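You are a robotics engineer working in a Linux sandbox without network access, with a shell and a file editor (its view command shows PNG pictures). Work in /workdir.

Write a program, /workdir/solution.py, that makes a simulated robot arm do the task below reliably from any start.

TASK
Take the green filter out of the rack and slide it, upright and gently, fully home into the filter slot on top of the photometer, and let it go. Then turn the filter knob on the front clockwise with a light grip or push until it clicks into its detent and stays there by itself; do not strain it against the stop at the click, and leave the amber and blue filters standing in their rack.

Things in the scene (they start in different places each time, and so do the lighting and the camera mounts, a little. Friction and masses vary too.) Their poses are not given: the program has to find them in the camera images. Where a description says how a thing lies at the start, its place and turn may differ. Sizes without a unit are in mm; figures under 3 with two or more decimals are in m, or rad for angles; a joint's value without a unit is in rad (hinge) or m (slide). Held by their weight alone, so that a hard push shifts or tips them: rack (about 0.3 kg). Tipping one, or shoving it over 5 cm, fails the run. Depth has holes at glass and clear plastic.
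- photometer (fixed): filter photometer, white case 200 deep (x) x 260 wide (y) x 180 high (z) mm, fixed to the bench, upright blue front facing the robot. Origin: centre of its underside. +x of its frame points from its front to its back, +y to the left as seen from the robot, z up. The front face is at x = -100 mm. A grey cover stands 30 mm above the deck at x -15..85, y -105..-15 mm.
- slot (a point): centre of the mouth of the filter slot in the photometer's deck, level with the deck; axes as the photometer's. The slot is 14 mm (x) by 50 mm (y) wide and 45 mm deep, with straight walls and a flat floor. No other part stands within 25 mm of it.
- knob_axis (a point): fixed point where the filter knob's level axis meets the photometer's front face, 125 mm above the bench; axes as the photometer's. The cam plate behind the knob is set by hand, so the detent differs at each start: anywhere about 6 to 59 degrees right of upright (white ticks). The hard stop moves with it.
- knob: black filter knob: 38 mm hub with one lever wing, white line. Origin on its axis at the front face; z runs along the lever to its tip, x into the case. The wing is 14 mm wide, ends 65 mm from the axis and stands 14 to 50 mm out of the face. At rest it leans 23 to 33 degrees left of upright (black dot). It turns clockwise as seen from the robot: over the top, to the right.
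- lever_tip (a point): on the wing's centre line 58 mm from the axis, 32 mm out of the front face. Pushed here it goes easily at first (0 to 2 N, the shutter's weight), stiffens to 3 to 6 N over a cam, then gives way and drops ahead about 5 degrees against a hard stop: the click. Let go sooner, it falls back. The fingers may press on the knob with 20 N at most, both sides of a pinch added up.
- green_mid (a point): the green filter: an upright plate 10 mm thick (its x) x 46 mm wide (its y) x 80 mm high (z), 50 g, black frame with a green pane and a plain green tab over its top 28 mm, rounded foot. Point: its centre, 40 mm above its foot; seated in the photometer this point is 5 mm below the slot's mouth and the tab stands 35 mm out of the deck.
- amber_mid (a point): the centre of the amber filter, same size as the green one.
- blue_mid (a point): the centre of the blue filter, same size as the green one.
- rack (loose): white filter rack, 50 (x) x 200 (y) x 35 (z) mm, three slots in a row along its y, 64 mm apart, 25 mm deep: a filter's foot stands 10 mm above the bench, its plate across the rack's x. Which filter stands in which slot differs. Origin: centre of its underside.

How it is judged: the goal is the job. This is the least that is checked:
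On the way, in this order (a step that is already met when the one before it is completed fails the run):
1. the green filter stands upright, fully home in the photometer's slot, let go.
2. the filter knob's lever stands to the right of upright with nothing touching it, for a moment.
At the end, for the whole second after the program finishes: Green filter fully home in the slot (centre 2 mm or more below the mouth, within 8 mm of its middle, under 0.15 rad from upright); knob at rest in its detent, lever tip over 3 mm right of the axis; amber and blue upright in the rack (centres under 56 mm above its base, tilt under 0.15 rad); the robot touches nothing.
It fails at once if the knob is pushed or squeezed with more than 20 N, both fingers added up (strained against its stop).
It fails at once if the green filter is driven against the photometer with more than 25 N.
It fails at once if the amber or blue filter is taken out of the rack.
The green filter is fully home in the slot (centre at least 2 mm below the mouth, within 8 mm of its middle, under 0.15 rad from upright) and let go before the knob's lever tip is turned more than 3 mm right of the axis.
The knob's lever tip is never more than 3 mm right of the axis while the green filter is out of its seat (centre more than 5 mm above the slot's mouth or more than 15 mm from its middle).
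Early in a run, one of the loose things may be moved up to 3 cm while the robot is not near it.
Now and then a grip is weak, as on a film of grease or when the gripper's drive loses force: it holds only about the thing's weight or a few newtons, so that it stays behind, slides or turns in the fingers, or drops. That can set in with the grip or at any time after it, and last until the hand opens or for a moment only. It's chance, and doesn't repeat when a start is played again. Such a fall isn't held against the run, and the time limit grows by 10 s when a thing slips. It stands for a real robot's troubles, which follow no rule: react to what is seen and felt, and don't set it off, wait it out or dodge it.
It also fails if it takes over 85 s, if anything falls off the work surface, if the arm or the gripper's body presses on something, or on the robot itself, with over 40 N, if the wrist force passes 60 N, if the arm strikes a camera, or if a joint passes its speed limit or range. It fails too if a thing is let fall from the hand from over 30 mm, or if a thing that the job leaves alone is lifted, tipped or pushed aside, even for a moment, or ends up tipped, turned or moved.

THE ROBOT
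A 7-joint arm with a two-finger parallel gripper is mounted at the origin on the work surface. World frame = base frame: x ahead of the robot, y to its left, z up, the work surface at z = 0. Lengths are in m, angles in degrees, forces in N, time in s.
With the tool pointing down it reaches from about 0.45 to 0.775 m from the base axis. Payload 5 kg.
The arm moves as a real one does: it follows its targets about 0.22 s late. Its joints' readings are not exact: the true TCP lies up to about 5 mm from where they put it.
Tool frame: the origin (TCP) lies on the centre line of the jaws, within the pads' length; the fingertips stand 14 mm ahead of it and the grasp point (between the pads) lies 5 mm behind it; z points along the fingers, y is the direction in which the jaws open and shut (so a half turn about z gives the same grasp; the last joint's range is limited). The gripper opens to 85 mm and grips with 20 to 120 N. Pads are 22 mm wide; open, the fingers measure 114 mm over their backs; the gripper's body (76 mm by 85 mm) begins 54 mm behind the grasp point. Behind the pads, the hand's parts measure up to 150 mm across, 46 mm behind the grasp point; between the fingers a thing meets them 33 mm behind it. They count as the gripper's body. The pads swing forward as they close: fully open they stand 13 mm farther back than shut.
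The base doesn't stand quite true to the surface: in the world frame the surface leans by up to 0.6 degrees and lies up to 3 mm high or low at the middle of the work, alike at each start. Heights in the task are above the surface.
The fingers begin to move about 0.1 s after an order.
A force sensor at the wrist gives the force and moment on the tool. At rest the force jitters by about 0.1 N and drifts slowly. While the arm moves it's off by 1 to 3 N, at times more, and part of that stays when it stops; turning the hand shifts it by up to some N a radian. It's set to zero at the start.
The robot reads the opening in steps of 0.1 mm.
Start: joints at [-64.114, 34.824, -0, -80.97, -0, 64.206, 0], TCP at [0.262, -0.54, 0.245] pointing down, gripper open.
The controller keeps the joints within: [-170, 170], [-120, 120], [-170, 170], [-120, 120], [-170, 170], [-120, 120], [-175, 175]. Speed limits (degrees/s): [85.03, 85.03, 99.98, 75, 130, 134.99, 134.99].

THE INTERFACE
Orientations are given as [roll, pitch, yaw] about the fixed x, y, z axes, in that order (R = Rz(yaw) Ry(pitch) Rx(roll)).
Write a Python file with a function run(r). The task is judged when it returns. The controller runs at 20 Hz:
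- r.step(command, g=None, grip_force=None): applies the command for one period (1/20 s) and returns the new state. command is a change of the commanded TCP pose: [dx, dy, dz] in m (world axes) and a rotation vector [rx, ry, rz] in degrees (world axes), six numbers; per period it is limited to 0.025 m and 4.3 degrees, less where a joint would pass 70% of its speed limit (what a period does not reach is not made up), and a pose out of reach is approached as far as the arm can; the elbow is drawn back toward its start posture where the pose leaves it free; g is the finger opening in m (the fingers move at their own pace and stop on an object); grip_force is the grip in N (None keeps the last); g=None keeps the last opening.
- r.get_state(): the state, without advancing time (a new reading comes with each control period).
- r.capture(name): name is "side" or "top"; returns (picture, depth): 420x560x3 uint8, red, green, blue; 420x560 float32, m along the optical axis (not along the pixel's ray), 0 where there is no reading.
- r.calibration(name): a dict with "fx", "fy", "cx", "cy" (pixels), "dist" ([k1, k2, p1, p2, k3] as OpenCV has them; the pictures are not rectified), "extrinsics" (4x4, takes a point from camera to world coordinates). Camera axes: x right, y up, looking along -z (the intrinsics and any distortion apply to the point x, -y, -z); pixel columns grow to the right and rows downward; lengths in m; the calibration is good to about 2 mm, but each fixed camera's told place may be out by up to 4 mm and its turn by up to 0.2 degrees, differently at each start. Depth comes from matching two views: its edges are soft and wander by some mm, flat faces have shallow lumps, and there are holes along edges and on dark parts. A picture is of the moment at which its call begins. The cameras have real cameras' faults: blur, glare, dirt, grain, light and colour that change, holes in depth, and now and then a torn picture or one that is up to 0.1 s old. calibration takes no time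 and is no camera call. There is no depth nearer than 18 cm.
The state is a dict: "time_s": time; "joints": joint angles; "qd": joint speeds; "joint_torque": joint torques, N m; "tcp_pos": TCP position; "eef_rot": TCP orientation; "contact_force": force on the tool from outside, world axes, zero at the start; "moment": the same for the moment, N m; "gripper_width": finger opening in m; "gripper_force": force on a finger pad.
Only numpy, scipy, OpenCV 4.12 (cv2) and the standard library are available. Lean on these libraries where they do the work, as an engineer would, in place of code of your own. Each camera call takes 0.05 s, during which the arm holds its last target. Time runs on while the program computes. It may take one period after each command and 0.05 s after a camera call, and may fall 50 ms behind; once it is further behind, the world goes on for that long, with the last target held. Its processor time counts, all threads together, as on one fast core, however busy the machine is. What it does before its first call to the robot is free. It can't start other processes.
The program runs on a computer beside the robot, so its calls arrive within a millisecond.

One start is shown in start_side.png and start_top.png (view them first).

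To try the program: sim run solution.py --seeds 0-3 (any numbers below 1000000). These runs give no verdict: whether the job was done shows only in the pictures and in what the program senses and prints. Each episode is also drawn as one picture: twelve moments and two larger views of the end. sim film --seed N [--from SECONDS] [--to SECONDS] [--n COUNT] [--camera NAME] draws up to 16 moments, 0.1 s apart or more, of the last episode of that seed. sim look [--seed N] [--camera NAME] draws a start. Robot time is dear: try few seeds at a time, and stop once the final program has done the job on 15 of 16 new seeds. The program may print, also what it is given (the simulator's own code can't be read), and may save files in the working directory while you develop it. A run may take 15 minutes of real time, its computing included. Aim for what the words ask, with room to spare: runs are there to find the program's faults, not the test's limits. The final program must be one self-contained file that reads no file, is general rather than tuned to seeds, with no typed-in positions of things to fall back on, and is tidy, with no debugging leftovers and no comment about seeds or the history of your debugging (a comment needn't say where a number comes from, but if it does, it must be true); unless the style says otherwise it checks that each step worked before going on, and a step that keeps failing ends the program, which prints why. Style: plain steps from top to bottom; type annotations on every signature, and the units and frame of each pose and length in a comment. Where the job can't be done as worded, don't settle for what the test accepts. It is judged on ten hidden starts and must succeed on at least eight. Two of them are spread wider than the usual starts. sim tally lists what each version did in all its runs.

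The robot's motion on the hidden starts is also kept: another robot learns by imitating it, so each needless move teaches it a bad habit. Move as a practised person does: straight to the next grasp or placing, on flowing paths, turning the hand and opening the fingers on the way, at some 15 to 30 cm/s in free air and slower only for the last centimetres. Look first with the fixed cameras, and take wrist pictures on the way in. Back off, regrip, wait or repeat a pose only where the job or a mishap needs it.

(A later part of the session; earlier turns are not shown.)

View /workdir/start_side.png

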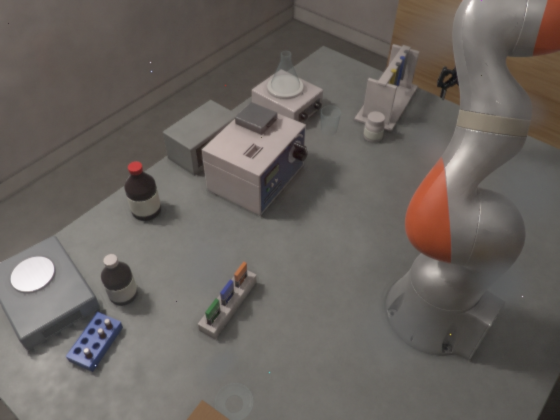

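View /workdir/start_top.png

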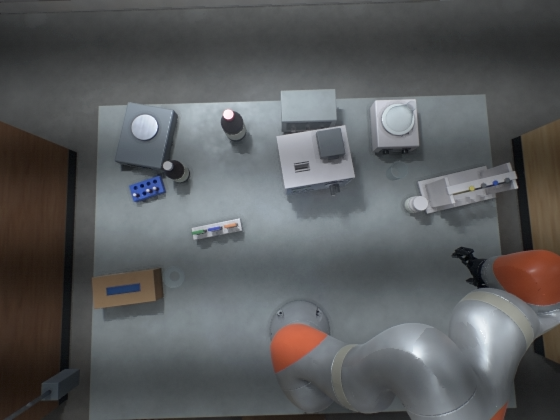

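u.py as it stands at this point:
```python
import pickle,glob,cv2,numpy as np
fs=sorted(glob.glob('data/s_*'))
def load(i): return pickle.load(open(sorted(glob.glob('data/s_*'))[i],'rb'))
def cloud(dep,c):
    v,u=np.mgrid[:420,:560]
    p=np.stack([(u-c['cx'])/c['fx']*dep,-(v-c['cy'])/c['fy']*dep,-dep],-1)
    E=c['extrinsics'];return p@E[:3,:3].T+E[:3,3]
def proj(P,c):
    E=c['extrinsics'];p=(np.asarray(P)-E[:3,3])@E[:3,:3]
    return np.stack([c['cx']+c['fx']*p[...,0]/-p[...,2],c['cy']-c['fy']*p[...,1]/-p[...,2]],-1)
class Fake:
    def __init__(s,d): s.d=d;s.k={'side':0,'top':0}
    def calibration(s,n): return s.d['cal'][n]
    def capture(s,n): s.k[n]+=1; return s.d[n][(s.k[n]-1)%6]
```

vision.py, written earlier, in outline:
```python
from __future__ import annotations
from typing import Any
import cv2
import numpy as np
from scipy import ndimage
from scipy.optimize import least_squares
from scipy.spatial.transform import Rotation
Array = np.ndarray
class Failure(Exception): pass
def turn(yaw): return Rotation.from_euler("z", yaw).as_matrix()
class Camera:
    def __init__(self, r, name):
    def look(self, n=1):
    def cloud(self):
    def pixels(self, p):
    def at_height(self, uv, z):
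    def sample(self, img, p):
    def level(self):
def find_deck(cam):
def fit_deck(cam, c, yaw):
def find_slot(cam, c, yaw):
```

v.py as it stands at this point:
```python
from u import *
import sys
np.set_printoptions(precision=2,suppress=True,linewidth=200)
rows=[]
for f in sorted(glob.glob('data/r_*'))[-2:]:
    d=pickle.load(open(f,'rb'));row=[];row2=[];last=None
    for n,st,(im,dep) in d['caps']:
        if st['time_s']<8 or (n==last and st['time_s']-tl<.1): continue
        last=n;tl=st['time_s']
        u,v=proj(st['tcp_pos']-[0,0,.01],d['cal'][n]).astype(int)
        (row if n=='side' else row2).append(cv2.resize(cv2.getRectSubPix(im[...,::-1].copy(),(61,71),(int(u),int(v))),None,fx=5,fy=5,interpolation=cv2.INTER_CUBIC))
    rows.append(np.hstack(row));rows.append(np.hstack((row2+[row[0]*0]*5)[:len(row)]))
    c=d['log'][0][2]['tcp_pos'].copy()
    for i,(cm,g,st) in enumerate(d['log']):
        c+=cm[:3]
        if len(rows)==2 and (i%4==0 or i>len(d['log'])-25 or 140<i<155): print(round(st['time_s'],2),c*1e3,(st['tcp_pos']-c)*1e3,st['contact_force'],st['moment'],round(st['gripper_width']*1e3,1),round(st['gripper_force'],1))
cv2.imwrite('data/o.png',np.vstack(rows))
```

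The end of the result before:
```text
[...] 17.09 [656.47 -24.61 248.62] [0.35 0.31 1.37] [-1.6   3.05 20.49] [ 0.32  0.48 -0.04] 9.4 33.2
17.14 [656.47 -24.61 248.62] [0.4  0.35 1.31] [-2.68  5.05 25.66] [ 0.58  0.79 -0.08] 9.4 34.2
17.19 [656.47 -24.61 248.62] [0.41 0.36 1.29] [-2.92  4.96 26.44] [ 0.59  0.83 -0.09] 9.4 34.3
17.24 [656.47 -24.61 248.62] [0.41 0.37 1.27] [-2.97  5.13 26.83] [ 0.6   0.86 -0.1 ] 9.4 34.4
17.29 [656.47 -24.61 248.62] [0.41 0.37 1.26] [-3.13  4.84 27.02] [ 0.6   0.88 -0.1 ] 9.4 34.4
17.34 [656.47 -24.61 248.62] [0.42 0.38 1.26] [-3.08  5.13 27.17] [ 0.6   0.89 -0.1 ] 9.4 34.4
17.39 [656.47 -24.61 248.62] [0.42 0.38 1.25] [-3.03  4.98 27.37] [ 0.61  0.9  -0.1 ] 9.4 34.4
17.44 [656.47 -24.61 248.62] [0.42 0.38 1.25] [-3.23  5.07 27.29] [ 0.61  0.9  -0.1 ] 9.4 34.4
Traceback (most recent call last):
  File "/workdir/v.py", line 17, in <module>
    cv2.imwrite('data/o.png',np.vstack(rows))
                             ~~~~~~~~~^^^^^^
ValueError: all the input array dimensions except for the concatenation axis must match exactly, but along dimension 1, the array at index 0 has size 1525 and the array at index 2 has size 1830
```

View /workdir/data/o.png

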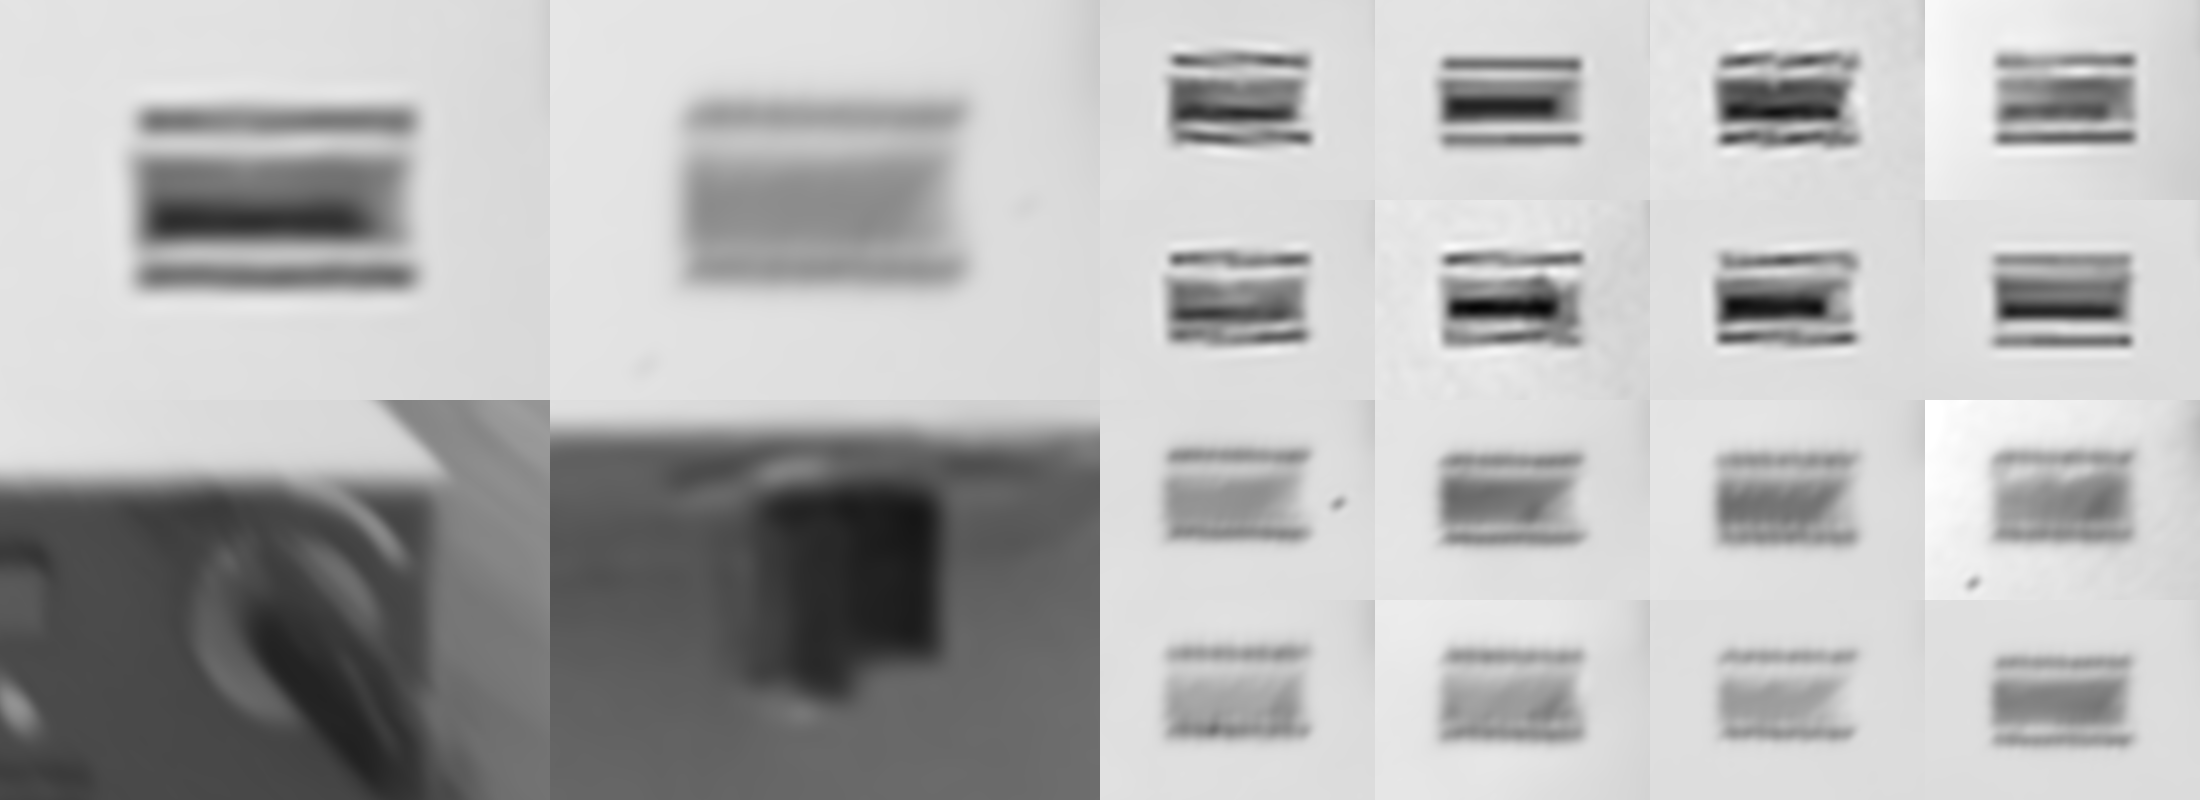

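```bash
cd /workdir; sed -i 's/rows.append(np.hstack(row));/row=row[-5:];rows.append(np.hstack(row));/' v.py; python3 v.py >/dev/null
```

View /workdir/data/o.png

View /workdir/pics/film_10_0.png

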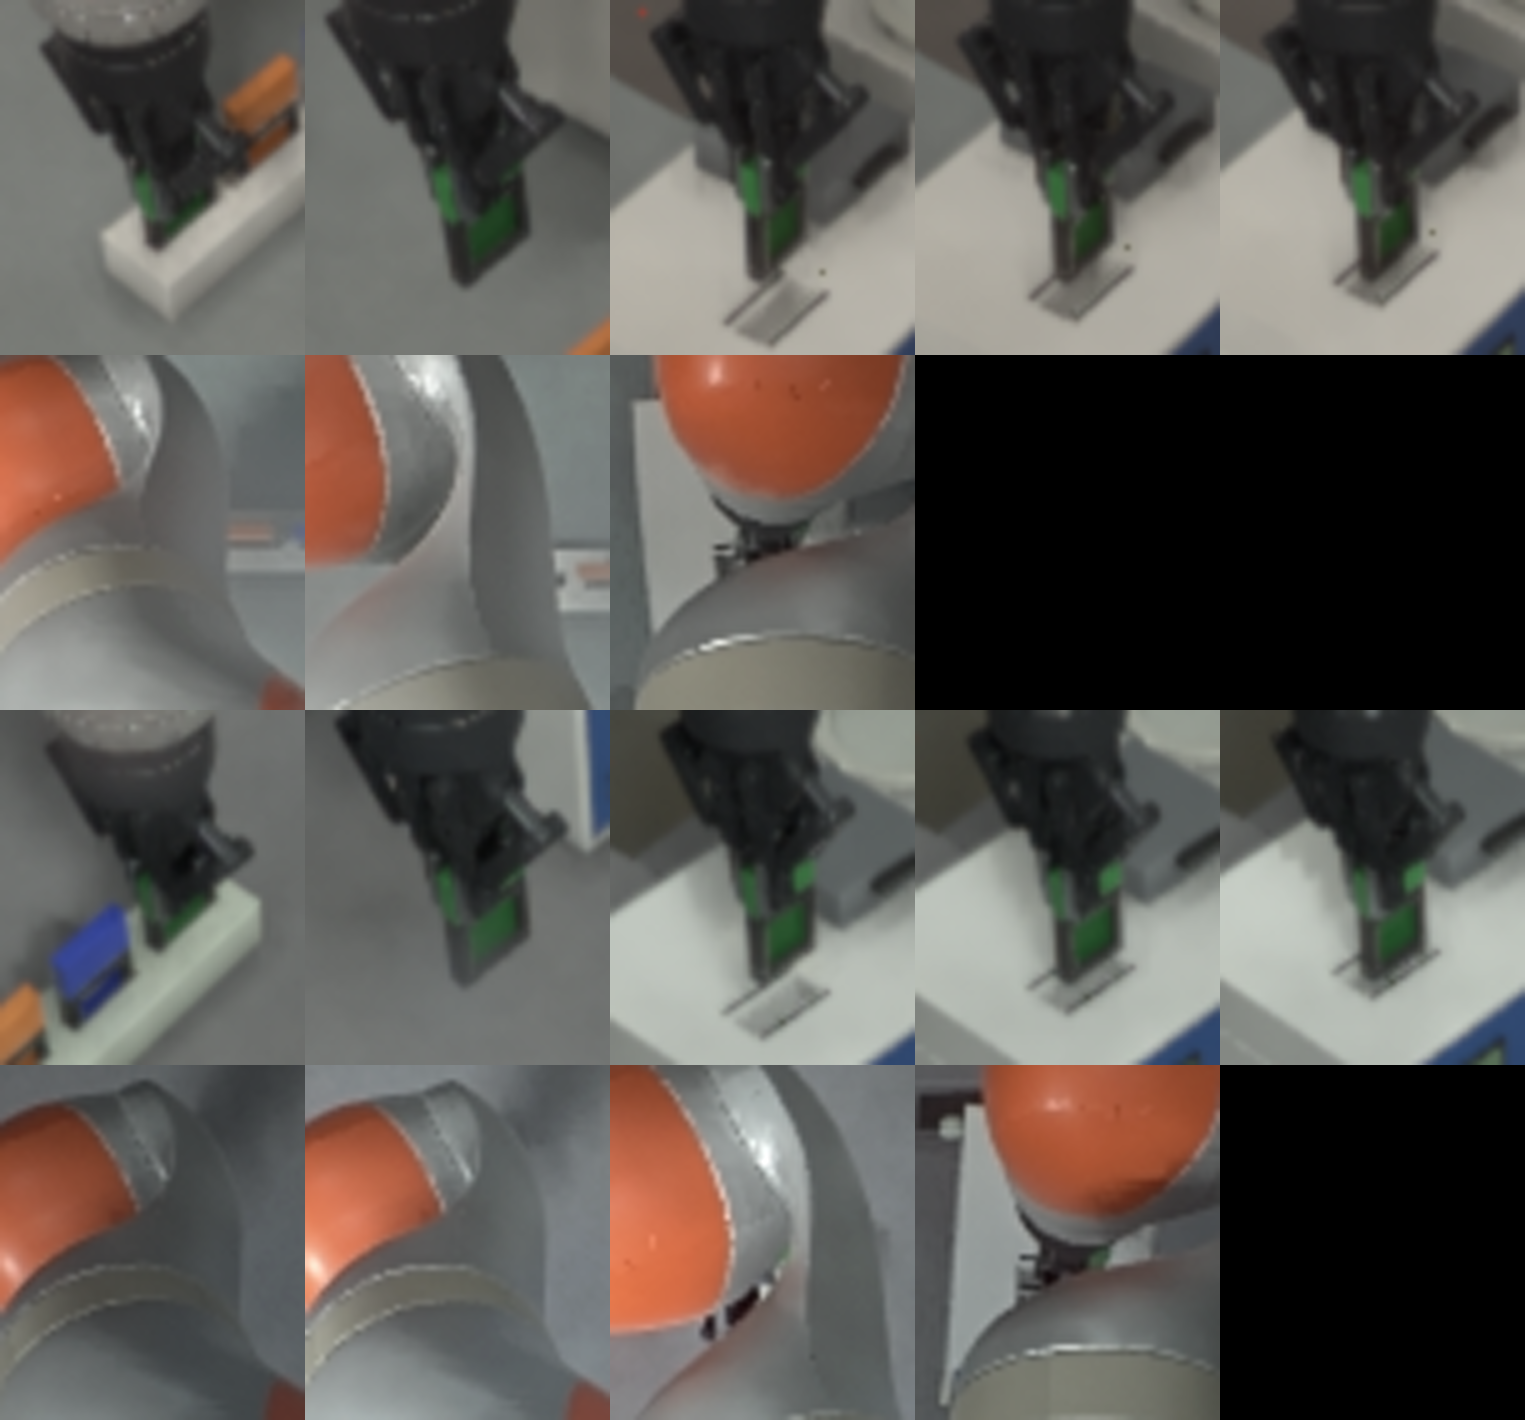

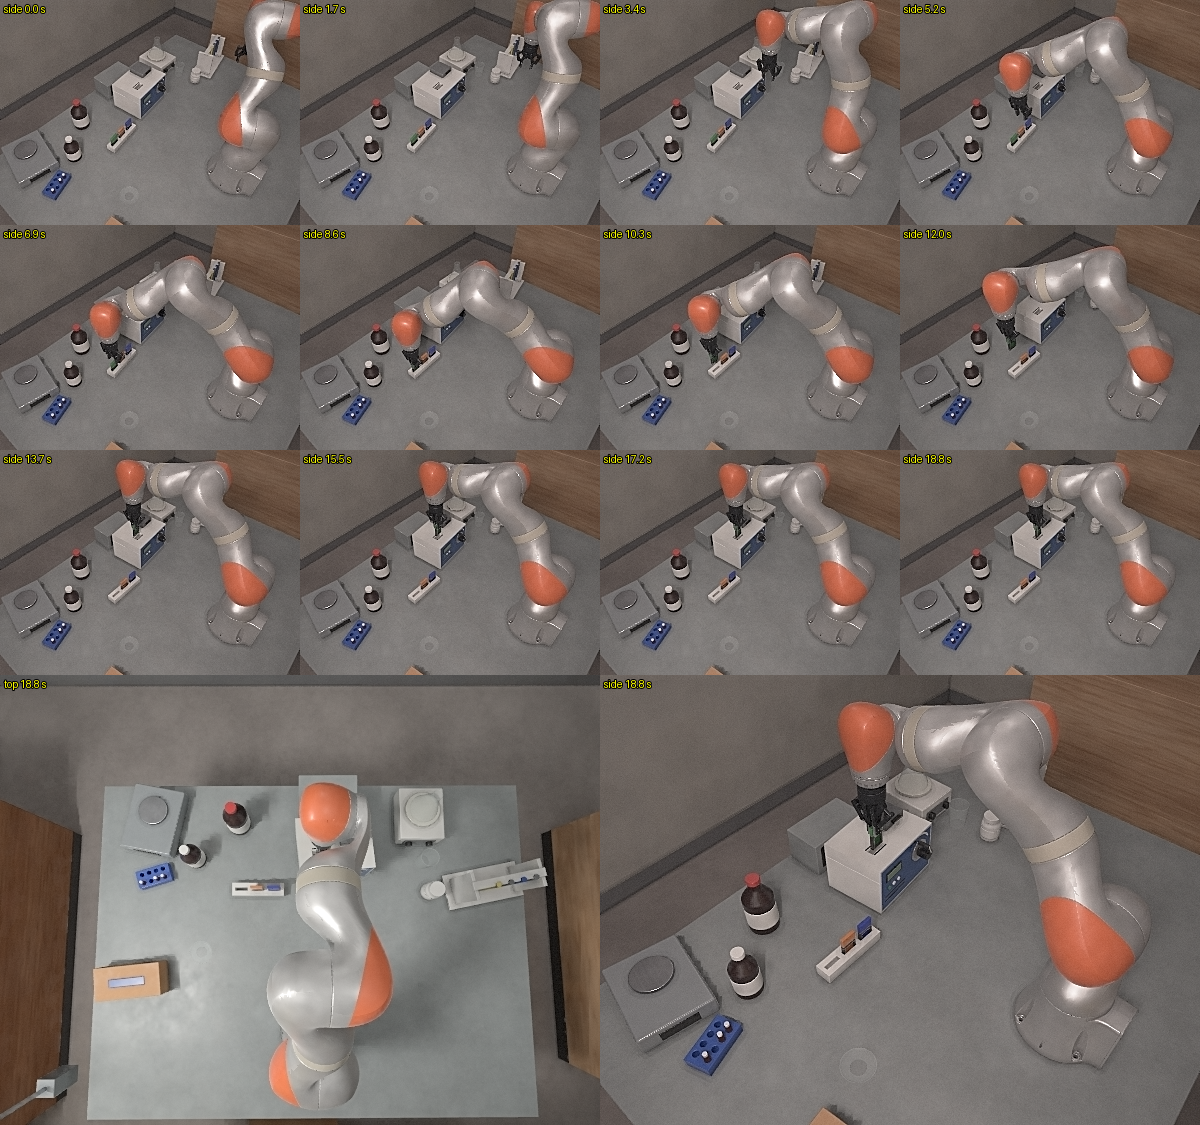

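```bash
cd /workdir; cat >> u.py <<'E'
class Rep:
    def __init__(s,d): s.d=d;s.q={n:[c for c in d['caps'] if c[0]==n] for n in('side','top')};s.k={'side':0,'top':0}
    def calibration(s,n): return s.d['cal'][n]
    def capture(s,n): c=s.q[n][s.k[n]];s.k[n]+=1;s.st=c[1];return c[2]
    def get_state(s): return s.st
E
cat > v.py <<'E'
from u import *
from vision import *
np.set_printoptions(precision=1,suppress=True,linewidth=200)
rows=[]
for f in sorted(glob.glob('data/r_*'))[-2:]:
    d=pickle.load(open(f,'rb'));r=Rep(d)
    cams=[Camera(r,n) for n in('top','side')]
    for c in cams: c.look(3);c.level()
    c0,yaw=fit_deck(cams[0],*find_deck(cams[0]));c=cams[1]
    s=find_slot(c,c0,yaw)[0];print(s*1e3,find_slot(cams[0],c0,yaw)[0]*1e3)
    r.k['side']=len(r.q['side'])-8;row=[]
    for k in range(4):
        c.look(2);p=r.st['tcp_pos'];print(p*1e3)
        R=turn(np.radians(r.st['eef_rot'][2]+90));foot=p-[0,0,.070]
        u0=np.round(c.pixels(foot+[0,0,.02])).astype(int)-[20,22]
        im=cv2.resize(c.rgb[u0[1]:u0[1]+45,u0[0]:u0[0]+40,::-1],None,fx=11,fy=11,interpolation=cv2.INTER_CUBIC).clip(0,255)
        im=(255*(im/255)**.7).astype(np.uint8).copy()
        def L(P,col): cv2.polylines(im,[np.int32((c.pixels(P)-u0+.5)*11)],True,col,1)
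        L(foot+np.array([[5,23,52],[5,23,0],[-5,23,0],[-5,-23,0],[-5,-23,52],[-5,23,52]])/1e3@R.T,(0,0,255))
        L(s+np.array([[7,25,0],[-7,25,0],[-7,-25,0],[7,-25,0]])/1e3@turn(yaw).T,(255,0,0))
        row.append(im)
    rows.append(np.hstack(row))
cv2.imwrite('data/o.png',np.vstack(rows))
# step response
L=d['log'];c=np.cumsum([l[0][:3] for l in L],0)+L[0][2]['tcp_pos'];p=np.array([l[2]['tcp_pos'] for l in L]);t=np.array([l[2]['time_s'] for l in L])
ok=[i for i in range(14,len(L)-20) if t[i]-t[i-13]<.66]
dc=np.diff(c,axis=0,prepend=c[:1])
A=np.concatenate([[dc[i-12:i+1,k][::-1] for i in ok] for k in range(3)]);b=np.concatenate([(c-p)[ok,k] for k in range(3)])
print(np.round(100*(1-np.linalg.lstsq(A,b)[0])))
E
python3 v.py
```

View /workdir/data/o.png

```text
[654.1 -26.6 180. ] [658.8 -22.6 180. ]
[548.4 283.3 282.1]
[656.4 -24.5 280.1]
[656.5 -24.6 260.1]
[656.9 -24.2 249.9]
[657.1 -67.1 180. ] [657.3 -60.  180. ]
[471.7 237.9 281.9]
[657.1 -63.5 279.6]
[657.2 -63.5 259.6]
[658.  -63.4 249.6]
[ 21. -31.  56.  18.  93.  51. 110.  68. 116.  77. 126.  67. 111.]
```

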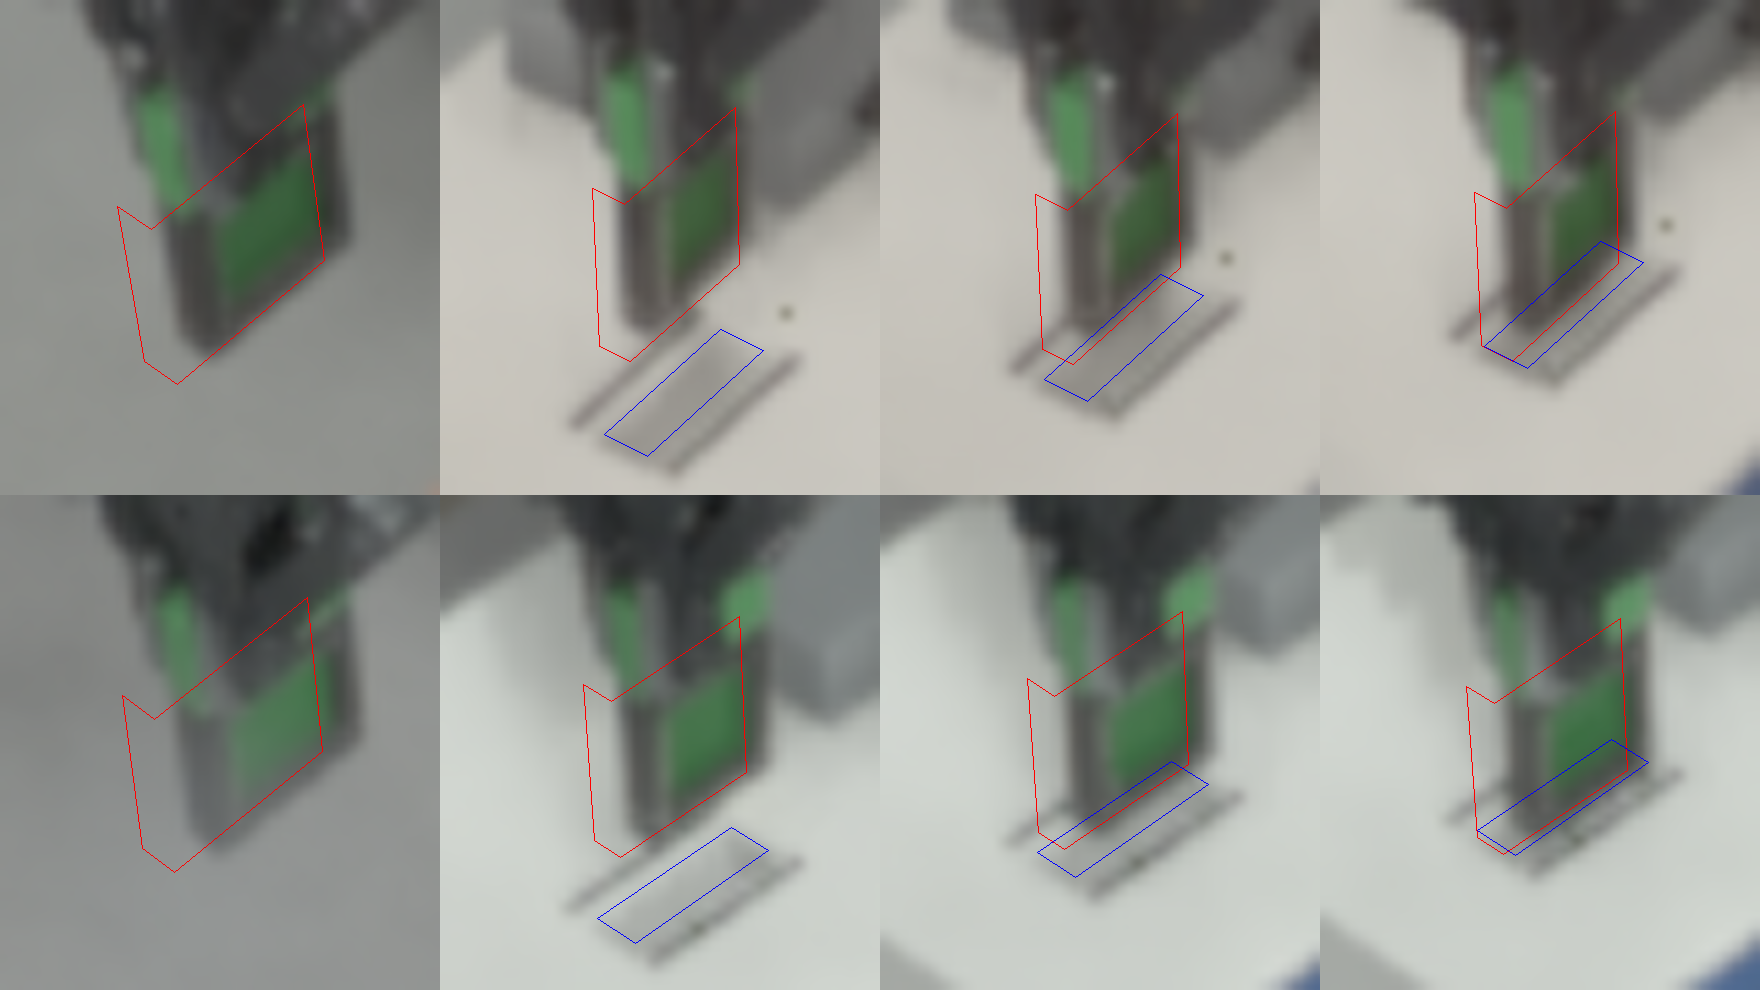

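```bash
cd /workdir; cat > vision.py <<'E'
from __future__ import annotations

from collections import deque
from collections.abc import Iterator, Sequence
from dataclasses import dataclass
from itertools import product
from typing import Any

import cv2
import numpy as np
from scipy import ndimage
from scipy.optimize import least_squares
from scipy.spatial.transform import Rotation

Array = np.ndarray
UP = np.array([0.0, 0.0, 1.0])
PERIOD = 0.05  # s

# Photometer, m in its own frame.
DECK_HEIGHT = 0.180
DECK_HALF = (0.100, 0.130)
SLOT_DEPTH = 0.045
KNOB_HEIGHT = 0.125
# Filter, m in its own frame, whose origin is the middle of its foot.
HALF_THICK, HALF_WIDE = 0.005, 0.023
TAB_BOTTOM, FILTER_TOP = 0.052, 0.080
FOOT_IN_RACK = 0.010  # m above the bench
RACK_PITCH = 0.064  # m
WORK_MIDDLE = np.array([0.55, 0.0, 0.0])  # m, where the bench frame meets the world frame


class Failure(Exception):
    """A step that did not work; the message says why."""


def turn(yaw: float, roll: float = 0.0) -> Array:
    """Axes of a frame turned by yaw about the vertical, then by roll about its own x (rad)."""
    return Rotation.from_euler("ZX", [yaw, roll]).as_matrix()


def box(x: Sequence[float], y: Sequence[float], z: Sequence[float]) -> Array:
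    """Corners of the box with these bounds (m)."""
    return np.array(list(product(x, y, z)))


class Camera:
    """A fixed camera and its latest picture. Points are in m in the bench frame."""

    def __init__(self, r: Any, name: str) -> None:
        cal = r.calibration(name)
        self.r, self.name = r, name
        self.lens = np.array([[cal["fx"], 0, cal["cx"]], [0, cal["fy"], cal["cy"]], [0, 0, 1]])
        self.axes = np.array(cal["extrinsics"])[:3, :3] * [1, -1, -1]
        self.place = np.array(cal["extrinsics"])[:3, 3]
        self.look(3)
        v, u = np.indices(self.depth.shape)
        self.rays = np.dstack([u, v, np.ones_like(u)]) @ np.linalg.inv(self.lens).T
        self.slope = self.level()

    def look(self, count: int = 1) -> None:
        """Take count pictures and keep their median."""
        pictures, depths = zip(*(self.r.capture(self.name) for _ in range(count)))
        self.rgb = np.sort(pictures, axis=0)[count // 2] if count > 1 else pictures[0]
        self.depth = np.sort(depths, axis=0)[count // 2] if count > 1 else depths[0]

    def level(self) -> Array:
        """Move the calibration so that the bench is z = 0; return the bench's dz/dx, dz/dy."""
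        p = self.cloud(3) - WORK_MIDDLE
        bare = ndimage.binary_erosion((abs(p) < [0.35, 0.6, 0.02]).all(axis=-1))
        rows = np.c_[p[bare][:, :2], np.ones(bare.sum())]
        a, b, c = least_squares(lambda s: rows @ s - p[bare][:, 2], np.zeros(3), lambda s: rows.copy(),
                                loss="soft_l1", f_scale=0.003).x
        flatten = Rotation.from_rotvec([-b, a, 0]).as_matrix()
        self.axes = flatten @ self.axes
        self.place = flatten @ (self.place - WORK_MIDDLE - c * UP) + WORK_MIDDLE
        self.white = np.median(self.rgb[::3, ::3][bare], axis=0).astype(np.float32)
        return np.array([a, b])

    def cloud(self, stride: int = 1) -> Array:
        """The point seen by each pixel, NaN where there is no depth."""
        depth = self.depth[::stride, ::stride, None]
        return self.rays[::stride, ::stride] * np.where(depth > 0, depth, np.nan) @ self.axes.T + self.place

    def pixels(self, points: Array) -> Array:
        """Column and row at which the points appear."""
        q = (points - self.place) @ self.axes @ self.lens.T
        return q[..., :2] / q[..., 2:]

    def at_height(self, pixel: Array, height: float) -> Array:
        """The point at this height that appears at the pixel."""
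        ray = self.axes @ np.linalg.solve(self.lens, [*pixel, 1])
        return self.place + ray * (height - self.place[2]) / ray[2]

    def grey(self) -> Array:
        """Brightness, 1 for the bench."""
        return cv2.transform(self.rgb.astype(np.float32), 1 / (3 * self.white[None]))

    def tint(self, colour: str) -> Array:
        """How strongly each pixel shows a filter's colour, 0 for grey."""
        red, green, blue = (c / w for c, w in zip(cv2.split(self.rgb), self.white))
        if colour == "green":
            return green - np.maximum(red, blue)
        if colour == "blue":
            return blue - np.maximum(red, green)
        return np.minimum(red - green, 2 * (green - blue))

    def match(self, image: Array, shapes: list[tuple[Array, float]], reach: float) -> tuple[Array, float]:
        """Slide a drawing of convex shapes (corners, brightness) over the image, up to reach (m).

        Returns the best shift in pixels and its correlation.
        """
        zoom, margin = 4, 3
        corners = self.pixels(np.vstack([points for points, _ in shapes]))
        low = np.floor(corners.min(axis=0)) - margin
        size = (np.ceil(corners.max(axis=0)) + margin - low).astype(int)
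        drawing = np.zeros(size[::-1] * zoom, np.float32)
        for points, brightness in shapes:
            hull = cv2.convexHull(np.int32((self.pixels(points) - low) * zoom * 16))
            cv2.fillConvexPoly(drawing, hull, brightness, shift=4)
        span = int(reach * self.lens[0, 0] / np.linalg.norm(shapes[0][0][0] - self.place))
        v, u = np.indices((size[::-1] + 2 * span) * zoom)
        patch = sample(image, np.dstack([u, v]) / zoom + low - span)
        scores = cv2.matchTemplate(patch, cv2.GaussianBlur(drawing, (0, 0), 0.8 * zoom), cv2.TM_CCOEFF_NORMED)
        _, score, _, best = cv2.minMaxLoc(scores)
        return np.array(best) / zoom - span, score


def sample(image: Array, pixels: Array) -> Array:
    """The image's values at fractional pixels."""
    grid = pixels.astype(np.float32).reshape(len(pixels), -1, 2)
    return cv2.remap(image, grid, None, cv2.INTER_CUBIC).reshape(pixels.shape[:-1])


def find_deck(top: Camera) -> tuple[Array, float]:
    """Centre (m, bench frame) and yaw (rad) of the deck: roughly by depth, then by its outline."""
    p = top.cloud()
    labels, _ = ndimage.label(ndimage.binary_opening(abs(p[..., 2] - DECK_HEIGHT - 0.01) < 0.028, iterations=3))
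    for label in 1 + np.argsort(-np.bincount(labels.ravel())[1:]):
        middle, size, angle = cv2.minAreaRect(p[labels == label][:, :2].astype(np.float32))
        if np.allclose(sorted(size), 2 * np.array(DECK_HALF), atol=0.035):
            break
    else:
        raise Failure("the photometer is not in sight")
    centre, yaw = np.array([*middle, DECK_HEIGHT]), np.radians((angle + 45) % 90 - 45)

    normals, points = [], []
    for axis, sign in product((0, 1), (1, -1)):
        for along in np.arange(0.02 - DECK_HALF[1 - axis], DECK_HALF[1 - axis] - 0.01, 0.02):
            normals.append(sign * np.eye(3)[axis])
            points.append(normals[-1] * DECK_HALF[axis] + along * np.eye(3)[1 - axis])
    normals, points = np.array(normals), np.array(points)
    rows = np.c_[normals[:, :2], np.cross(points, normals)[:, 2]]
    strips = points[:, None] + np.linspace(-0.01, 0.01, 7)[:, None] * np.cross(UP, normals)[:, None]
    for reach in (0.016, 0.006):
        steps = np.arange(-reach, reach, 0.0005)
        probes = strips[:, :, None] + steps[:, None] * normals[:, None, None]
        profiles = sample(top.grey(), top.pixels(probes @ turn(yaw).T + centre)).mean(axis=1)
        edges = steps[np.gradient(profiles, axis=1).argmin(axis=1)]
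        dx, dy, dyaw = least_squares(lambda s: rows @ s - edges, np.zeros(3), loss="cauchy", f_scale=0.001).x
        centre, yaw = centre + turn(yaw) @ [dx, dy, 0], yaw + dyaw
    return centre, yaw


def find_slot(camera: Camera, deck: Array, yaw: float) -> Array:
    """Centre of the slot's mouth (m, bench frame), found by the black line on either side of it."""
    cell, near = 0.0005, 8  # m per cell of the rectified deck; cells searched in the second pass
    x, y = np.mgrid[-0.09:0.09:cell, -0.12:0.12:cell]
    points = np.dstack([x, y, 0 * x]) @ turn(yaw).T + deck
    picture = sample(camera.grey(), camera.pixels(points))
    u, v = abs(np.mgrid[-48:49, -72:73] * cell)
    marks = np.maximum(abs(u - 0.0155) < 0.0016, 0.5 * (u < 0.0101)) * (v < 0.0281)
    drawing = ndimage.gaussian_filter(1 - marks.astype(np.float32), 3.5)
    _, score, _, (j, i) = cv2.minMaxLoc(cv2.matchTemplate(picture, drawing, cv2.TM_CCOEFF_NORMED))
    if score < 0.5 or min(i, j) < near:
        raise Failure(f"the {camera.name} camera does not see the slot")
    # The shading inside the mouth depends on the light, so the second pass uses only the lines.
    patch = picture[i - near:i + u.shape[0] + near, j - near:j + u.shape[1] + near]
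    dj, di = cv2.minMaxLoc(cv2.matchTemplate(patch, drawing, cv2.TM_CCOEFF_NORMED, mask=np.float32(u > 0.011)))[3]
    return points[i - near + di + u.shape[0] // 2, j - near + dj + u.shape[1] // 2]


def knob_points(camera: Camera, deck: Array, yaw: float) -> Array:
    """Depth points on the knob: m along the photometer's axes from the middle of the deck."""
    p = (camera.cloud().reshape(-1, 3) - deck) @ turn(yaw)
    out, height = -DECK_HALF[0] - p[:, 0], p[:, 2] + DECK_HEIGHT
    return p[(out > 0.018) & (out < 0.042) & (abs(p[:, 1]) < DECK_HALF[1]) & (height > 0.12) & (height < 0.2)]


TAB = box((-HALF_THICK, HALF_THICK), (-HALF_WIDE, HALF_WIDE), (TAB_BOTTOM, FILTER_TOP))
PANE = box((-HALF_THICK,), (-0.017, 0.017), (0.008, 0.046))


def spot_filter(camera: Camera, colour: str, near: Array | None = None) -> Array:
    """Rough foot position (m, bench frame) of the filter of this colour in the rack."""
    p = camera.cloud()
    highest = ndimage.maximum_filter(np.nan_to_num(p[..., 2]), 7)
    ground = camera.rays @ camera.axes.T
    tab_height = FOOT_IN_RACK + TAB[:, 2].mean()
    ground = camera.place + ground * (tab_height - camera.place[2]) / ground[..., 2:]
    allowed = (highest > 0.04) & (highest < 0.11) & (ground[..., 0] > 0.2)
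    allowed &= abs(np.hypot(ground[..., 0], ground[..., 1]) - 0.6) < 0.22
    if near is not None:
        allowed &= np.linalg.norm(ground[..., :2] - near[:2], axis=-1) < 2.3 * RACK_PITCH
    strength = cv2.GaussianBlur(camera.tint(colour) * allowed, (0, 0), 1.8)
    column, row = cv2.minMaxLoc(strength)[3]
    return np.array([*ground[row, column, :2], FOOT_IN_RACK])


def fit_tab(camera: Camera, colour: str, foot: Array, yaw: float, reach: float) -> tuple[Array, float]:
    """Foot (m, bench frame) of an upright filter within reach of this one, and the match's quality."""
    tab = TAB @ turn(yaw).T + foot
    pane = (PANE + [0, 0, 0.01] * (PANE[:, 2:] < 0.02) * 2) @ turn(yaw).T + foot
    shift, score = camera.match(camera.tint(colour), [(pane, 0.3), (tab, 1.0)], reach)
    middle = tab.mean(axis=0)
    return foot + camera.at_height(camera.pixels(middle) + shift, middle[2]) - middle, score


def fit_held(side: Camera, foot: Array, yaw: float, roll: float) -> tuple[Array, float, float]:
    """Pixel of the held filter's foot, its roll (rad) and the quality, from a rough pose."""
    axes = turn(yaw, roll)
    frame = box((-HALF_THICK, HALF_THICK), (-HALF_WIDE, HALF_WIDE), (0, 0.045)) @ axes.T + foot
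    look = side.tint("green") * 4 - np.minimum(side.grey(), 1.3)
    shift, score = side.match(look, [(frame, 0.5), (PANE @ axes.T + foot, 1.0)], 0.03)
    # The outline below the fingers: near side edge, far side edge and foot.
    t, w = HALF_THICK, HALF_WIDE
    ends = np.array([[[t, w, 0.044], [t, w, 0.010]], [[-t, -w, 0.010], [-t, -w, 0.038]], [[-t, w - 0.006, 0], [-t, 0.006 - w, 0]]])
    grey = side.grey() ** GAMMA
    state = np.array([*shift, roll, 0.0])  # shift in pixels, roll, and how far blur has eaten into the outline

    def outline(s: Array) -> tuple[Array, Array]:
        a, b = (side.pixels(ends @ turn(yaw, s[2]).T + foot) + s[:2]).transpose(1, 0, 2)
        normals = (b - a)[:, ::-1] * [-1, 1] / np.linalg.norm(b - a, axis=1, keepdims=True)
        points = np.linspace(a, b, 10, axis=1) - s[3] * normals[:, None]
        return points.reshape(-1, 2), np.repeat(normals, 10, axis=0)

    for reach in (3.5, 2.0):
        points, normals = outline(state)
        steps = np.arange(-reach, reach, 0.1)
        profiles = sample(grey, points[:, None] + steps[:, None] * normals[:, None])
        rise = ndimage.gaussian_filter1d(profiles, 4, axis=1, order=1, mode="nearest")
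        edges = points + steps[rise.argmax(axis=1), None] * normals
        state = least_squares(lambda s: ((outline(s)[0] - edges) * normals).sum(axis=1), state, loss="soft_l1", f_scale=0.25).x
    global DBG; DBG=(state,edges)
    return side.pixels(foot) + state[:2], state[2], score
GAMMA=1.0
E
cat > v.py <<'E'
from u import *
import vision
from vision import *
import time
np.set_printoptions(precision=1,suppress=True,linewidth=200)
for i in range(8):
    r=Fake(load(i));t=time.process_time()
    cams=[Camera(r,n) for n in('top','side')]
    c0,yaw=find_deck(cams[0]);k=knob_points(cams[0],c0,yaw)*1e3
    print('knob',len(k),np.array([k[:,1].mean(),*np.percentile(k[:,1],[5,50,95]),k[k[:,2]>-20,1].mean(),k[k[:,2]<-30,1].mean()]))
    for c in cams:
        s=find_slot(c,c0,yaw);g=spot_filter(c,'green');o=[]
        for col in('green','amber','blue'):
            f,sc=fit_tab(c,col,spot_filter(c,col,g),0.,.015);o.append(((f-s)[:2]*1e3,round(sc,2)))
        print(i,c.name,s*1e3,o)
    print(time.process_time()-t)
for G in (1,2.2):
 vision.GAMMA=G
 for f in sorted(glob.glob('data/r_*'))[-2:]:
    d=pickle.load(open(f,'rb'));r=Rep(d)
    cams=[Camera(r,n) for n in('top','side')];c=cams[1]
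    r.k['side']=len(r.q['side'])-8;row=[]
    for k in range(8):
        c.look();p=r.st['tcp_pos'];foot=p-[0,0,.070];t=time.process_time()
        px,roll,sc=fit_held(c,foot,np.radians(r.st['eef_rot'][2]+90),0)
        print((c.at_height(px,foot[2])-foot)*1e3,round(np.degrees(roll),1),round(sc,2),round(vision.DBG[0][3],2),round(time.process_time()-t,3))
E
OMP_NUM_THREADS=1 python3 v.py
```

```text
knob 49 [-53.9 -72.6 -52.  -36.3 -44.  -67.3]
0 top [658.7 -23.  180. ] [(array([-97.7, 303.8]), 0.91), (array([-88.1, 239.6]), 0.9), (array([-80.5, 173.4]), 0.95)]
0 side [654.5 -26.4 180. ] [(array([-97.5, 302.4]), 0.87), (array([-89.3, 240. ]), 0.76), (array([-81.9, 170.7]), 0.83)]
3.060503735
knob 47 [-49.8 -67.1 -48.9 -35.5 -41.4 -61.8]
1 top [508.1 -98.7 180. ] [(array([-59.8, 487.6]), 0.95), (array([-66.3, 421.5]), 0.96), (array([-71.9, 355.6]), 0.96)]
1 side [507.6 -97.7 180. ] [(array([-57.7, 480.2]), 0.9), (array([-63.7, 417.5]), 0.89), (array([-69.5, 351.2]), 0.9)]
2.603596297
knob 51 [-48.6 -66.7 -46.5 -33.3 -38.7 -62.1]
2 top [637.6  -3.8 180. ] [(array([-113.5,  321.8]), 0.97), (array([-116.4,  257.1]), 0.97), (array([-119.2,  190.3]), 0.97)]
2 side [639.8   1.5 180. ] [(array([-112.3,  319.9]), 0.91), (array([-115.4,  256.3]), 0.91), (array([-119.3,  189.2]), 0.9)]
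1.7714262289999994
knob 42 [-50.6 -67.8 -50.6 -36.3 -40.6 -62.4]
3 top [ 658.  -118.8  180. ] [(array([-135.2,  362. ]), 0.92), (array([-119.5,  233.9]), 0.96), (array([-127.4,  299.5]), 0.96)]
3 side [ 661.5 -115.3  180. ] [(array([-136.4,  361. ]), 0.83), (array([-120.7,  227.3]), 0.7), (array([-128.5,  297.7]), 0.79)]
0.9224295219999998
knob 55 [-47.4 -68.5 -45.5 -31.4 -38.3 -62.9]
4 top [657.2 -59.6 180. ] [(array([-175.7,  292.5]), 0.93), (array([-158. ,  422.4]), 0.95), (array([-167.4,  356.4]), 0.95)]
4 side [657.1 -66.6 180. ] [(array([-176.7,  291.1]), 0.94), (array([-157.6,  419.8]), 0.92), (array([-166.7,  354.6]), 0.95)]
0.5409965060000008
knob 57 [-50.1 -70.9 -49.1 -33.8 -40.4 -64. ]
5 top [ 566.1 -123.7  180. ] [(array([ 17.9, 253.5]), 0.87), (array([  3.1, 315.2]), 0.9), (array([-13.8, 380.8]), 0.88)]
5 side [ 569.1 -122.9  180. ] [(array([ 19.5, 248.3]), 0.71), (array([  3.4, 309.9]), 0.61), (array([-10.5, 378.2]), 0.81)]
1.043229801999999
knob 48 [-49.5 -70.9 -46.9 -34.4 -41.  -65.4]
6 top [ 499.9 -149.4  180. ] [(array([-104.4,  403.4]), 0.97), (array([-107.4,  533.4]), 0.95), (array([-105.4,  468. ]), 0.97)]
6 side [ 500.7 -146.   180. ] [(array([-104.7,  397.5]), 0.86), (array([-108.9,  531.4]), 0.88), (array([-106.7,  462.8]), 0.87)]
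0.5282111769999993
knob 56 [-45.7 -63.6 -44.9 -30.1 -36.2 -58.5]
7 top [577.4  22.7 180. ] [(array([-23.7, 176.4]), 0.94), (array([ -3., 305.]), 0.94), (array([-14.3, 238.5]), 0.93)]
7 side [581.9  24.3 180. ] [(array([-24.1, 175.6]), 0.92), (array([ -4. , 304.5]), 0.91), (array([-13.8, 239.3]), 0.93)]
1.1599591590000031
[-1.6 -8.6  0. ] -0.5 0.69 0.34 0.028
[-1.6 -8.8 -0. ] -0.8 0.69 0.33 0.025
[-0.6 -5.5 -0. ] -0.8 0.51 0.57 0.027
[-0.6 -5.5  0. ] -0.7 0.52 0.55 0.027
[ 0.4 -8.   0. ] -1.7 0.51 0.44 0.025
[ 0.4 -8.2  0. ] -2.0 0.51 0.41 0.027
[ 0.6 -9.3  0. ] -1.7 0.55 0.34 0.027
[ 0.6 -9.3 -0. ] -1.8 0.55 0.34 0.029
[-6.1 -8.4 -0. ] -0.4 0.6 0.3 0.027
[-6.  -8.6 -0. ] -0.5 0.6 0.29 0.027
[-6.9 -4.8 -0. ] -2.2 0.65 0.44 0.028
[-7.  -4.5 -0. ] -2.0 0.65 0.45 0.027
[-5.1 -6.3  0. ] -0.3 0.64 0.38 0.028
[-5.1 -6.3  0. ] -0.2 0.64 0.37 0.027
[-14.9   5.5   0. ] 0.8 0.68 0.44 0.03
[-14.9   5.4   0. ] 0.7 0.69 0.44 0.031
[-1.8 -8.4  0. ] -0.5 0.69 0.13 0.034
[-1.8 -8.5 -0. ] -0.6 0.69 0.15 0.038
[-2.9 -3.8 -0. ] -2.3 0.51 0.4 0.042
[-2.9 -4.1 -0. ] -3.1 0.52 0.4 0.038
[ 0.8 -8.4  0. ] -1.5 0.51 0.15 0.034
[ 0.7 -8.3  0. ] -1.6 0.51 0.14 0.031
[ 0.8 -8.6  0. ] -0.1 0.55 -0.01 0.038
[ 0.8 -8.5 -0. ] 0.2 0.55 0.0 0.04
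[-5.9 -8.6  0. ] -0.4 0.6 0.14 0.039
[-6.  -8.6  0. ] -0.3 0.6 0.15 0.042
[-6.8 -4.6 -0. ] -2.4 0.65 0.21 0.039
[-6.9 -4.6 -0. ] -2.5 0.65 0.22 0.04
[-5.  -7.1  0. ] -1.2 0.64 0.15 0.027
[-5.  -7.1  0. ] -1.0 0.64 0.15 0.028
[-14.1   5.2   0. ] 2.1 0.68 0.11 0.031
[-14.   5.   0.] 2.2 0.69 0.09 0.029
```

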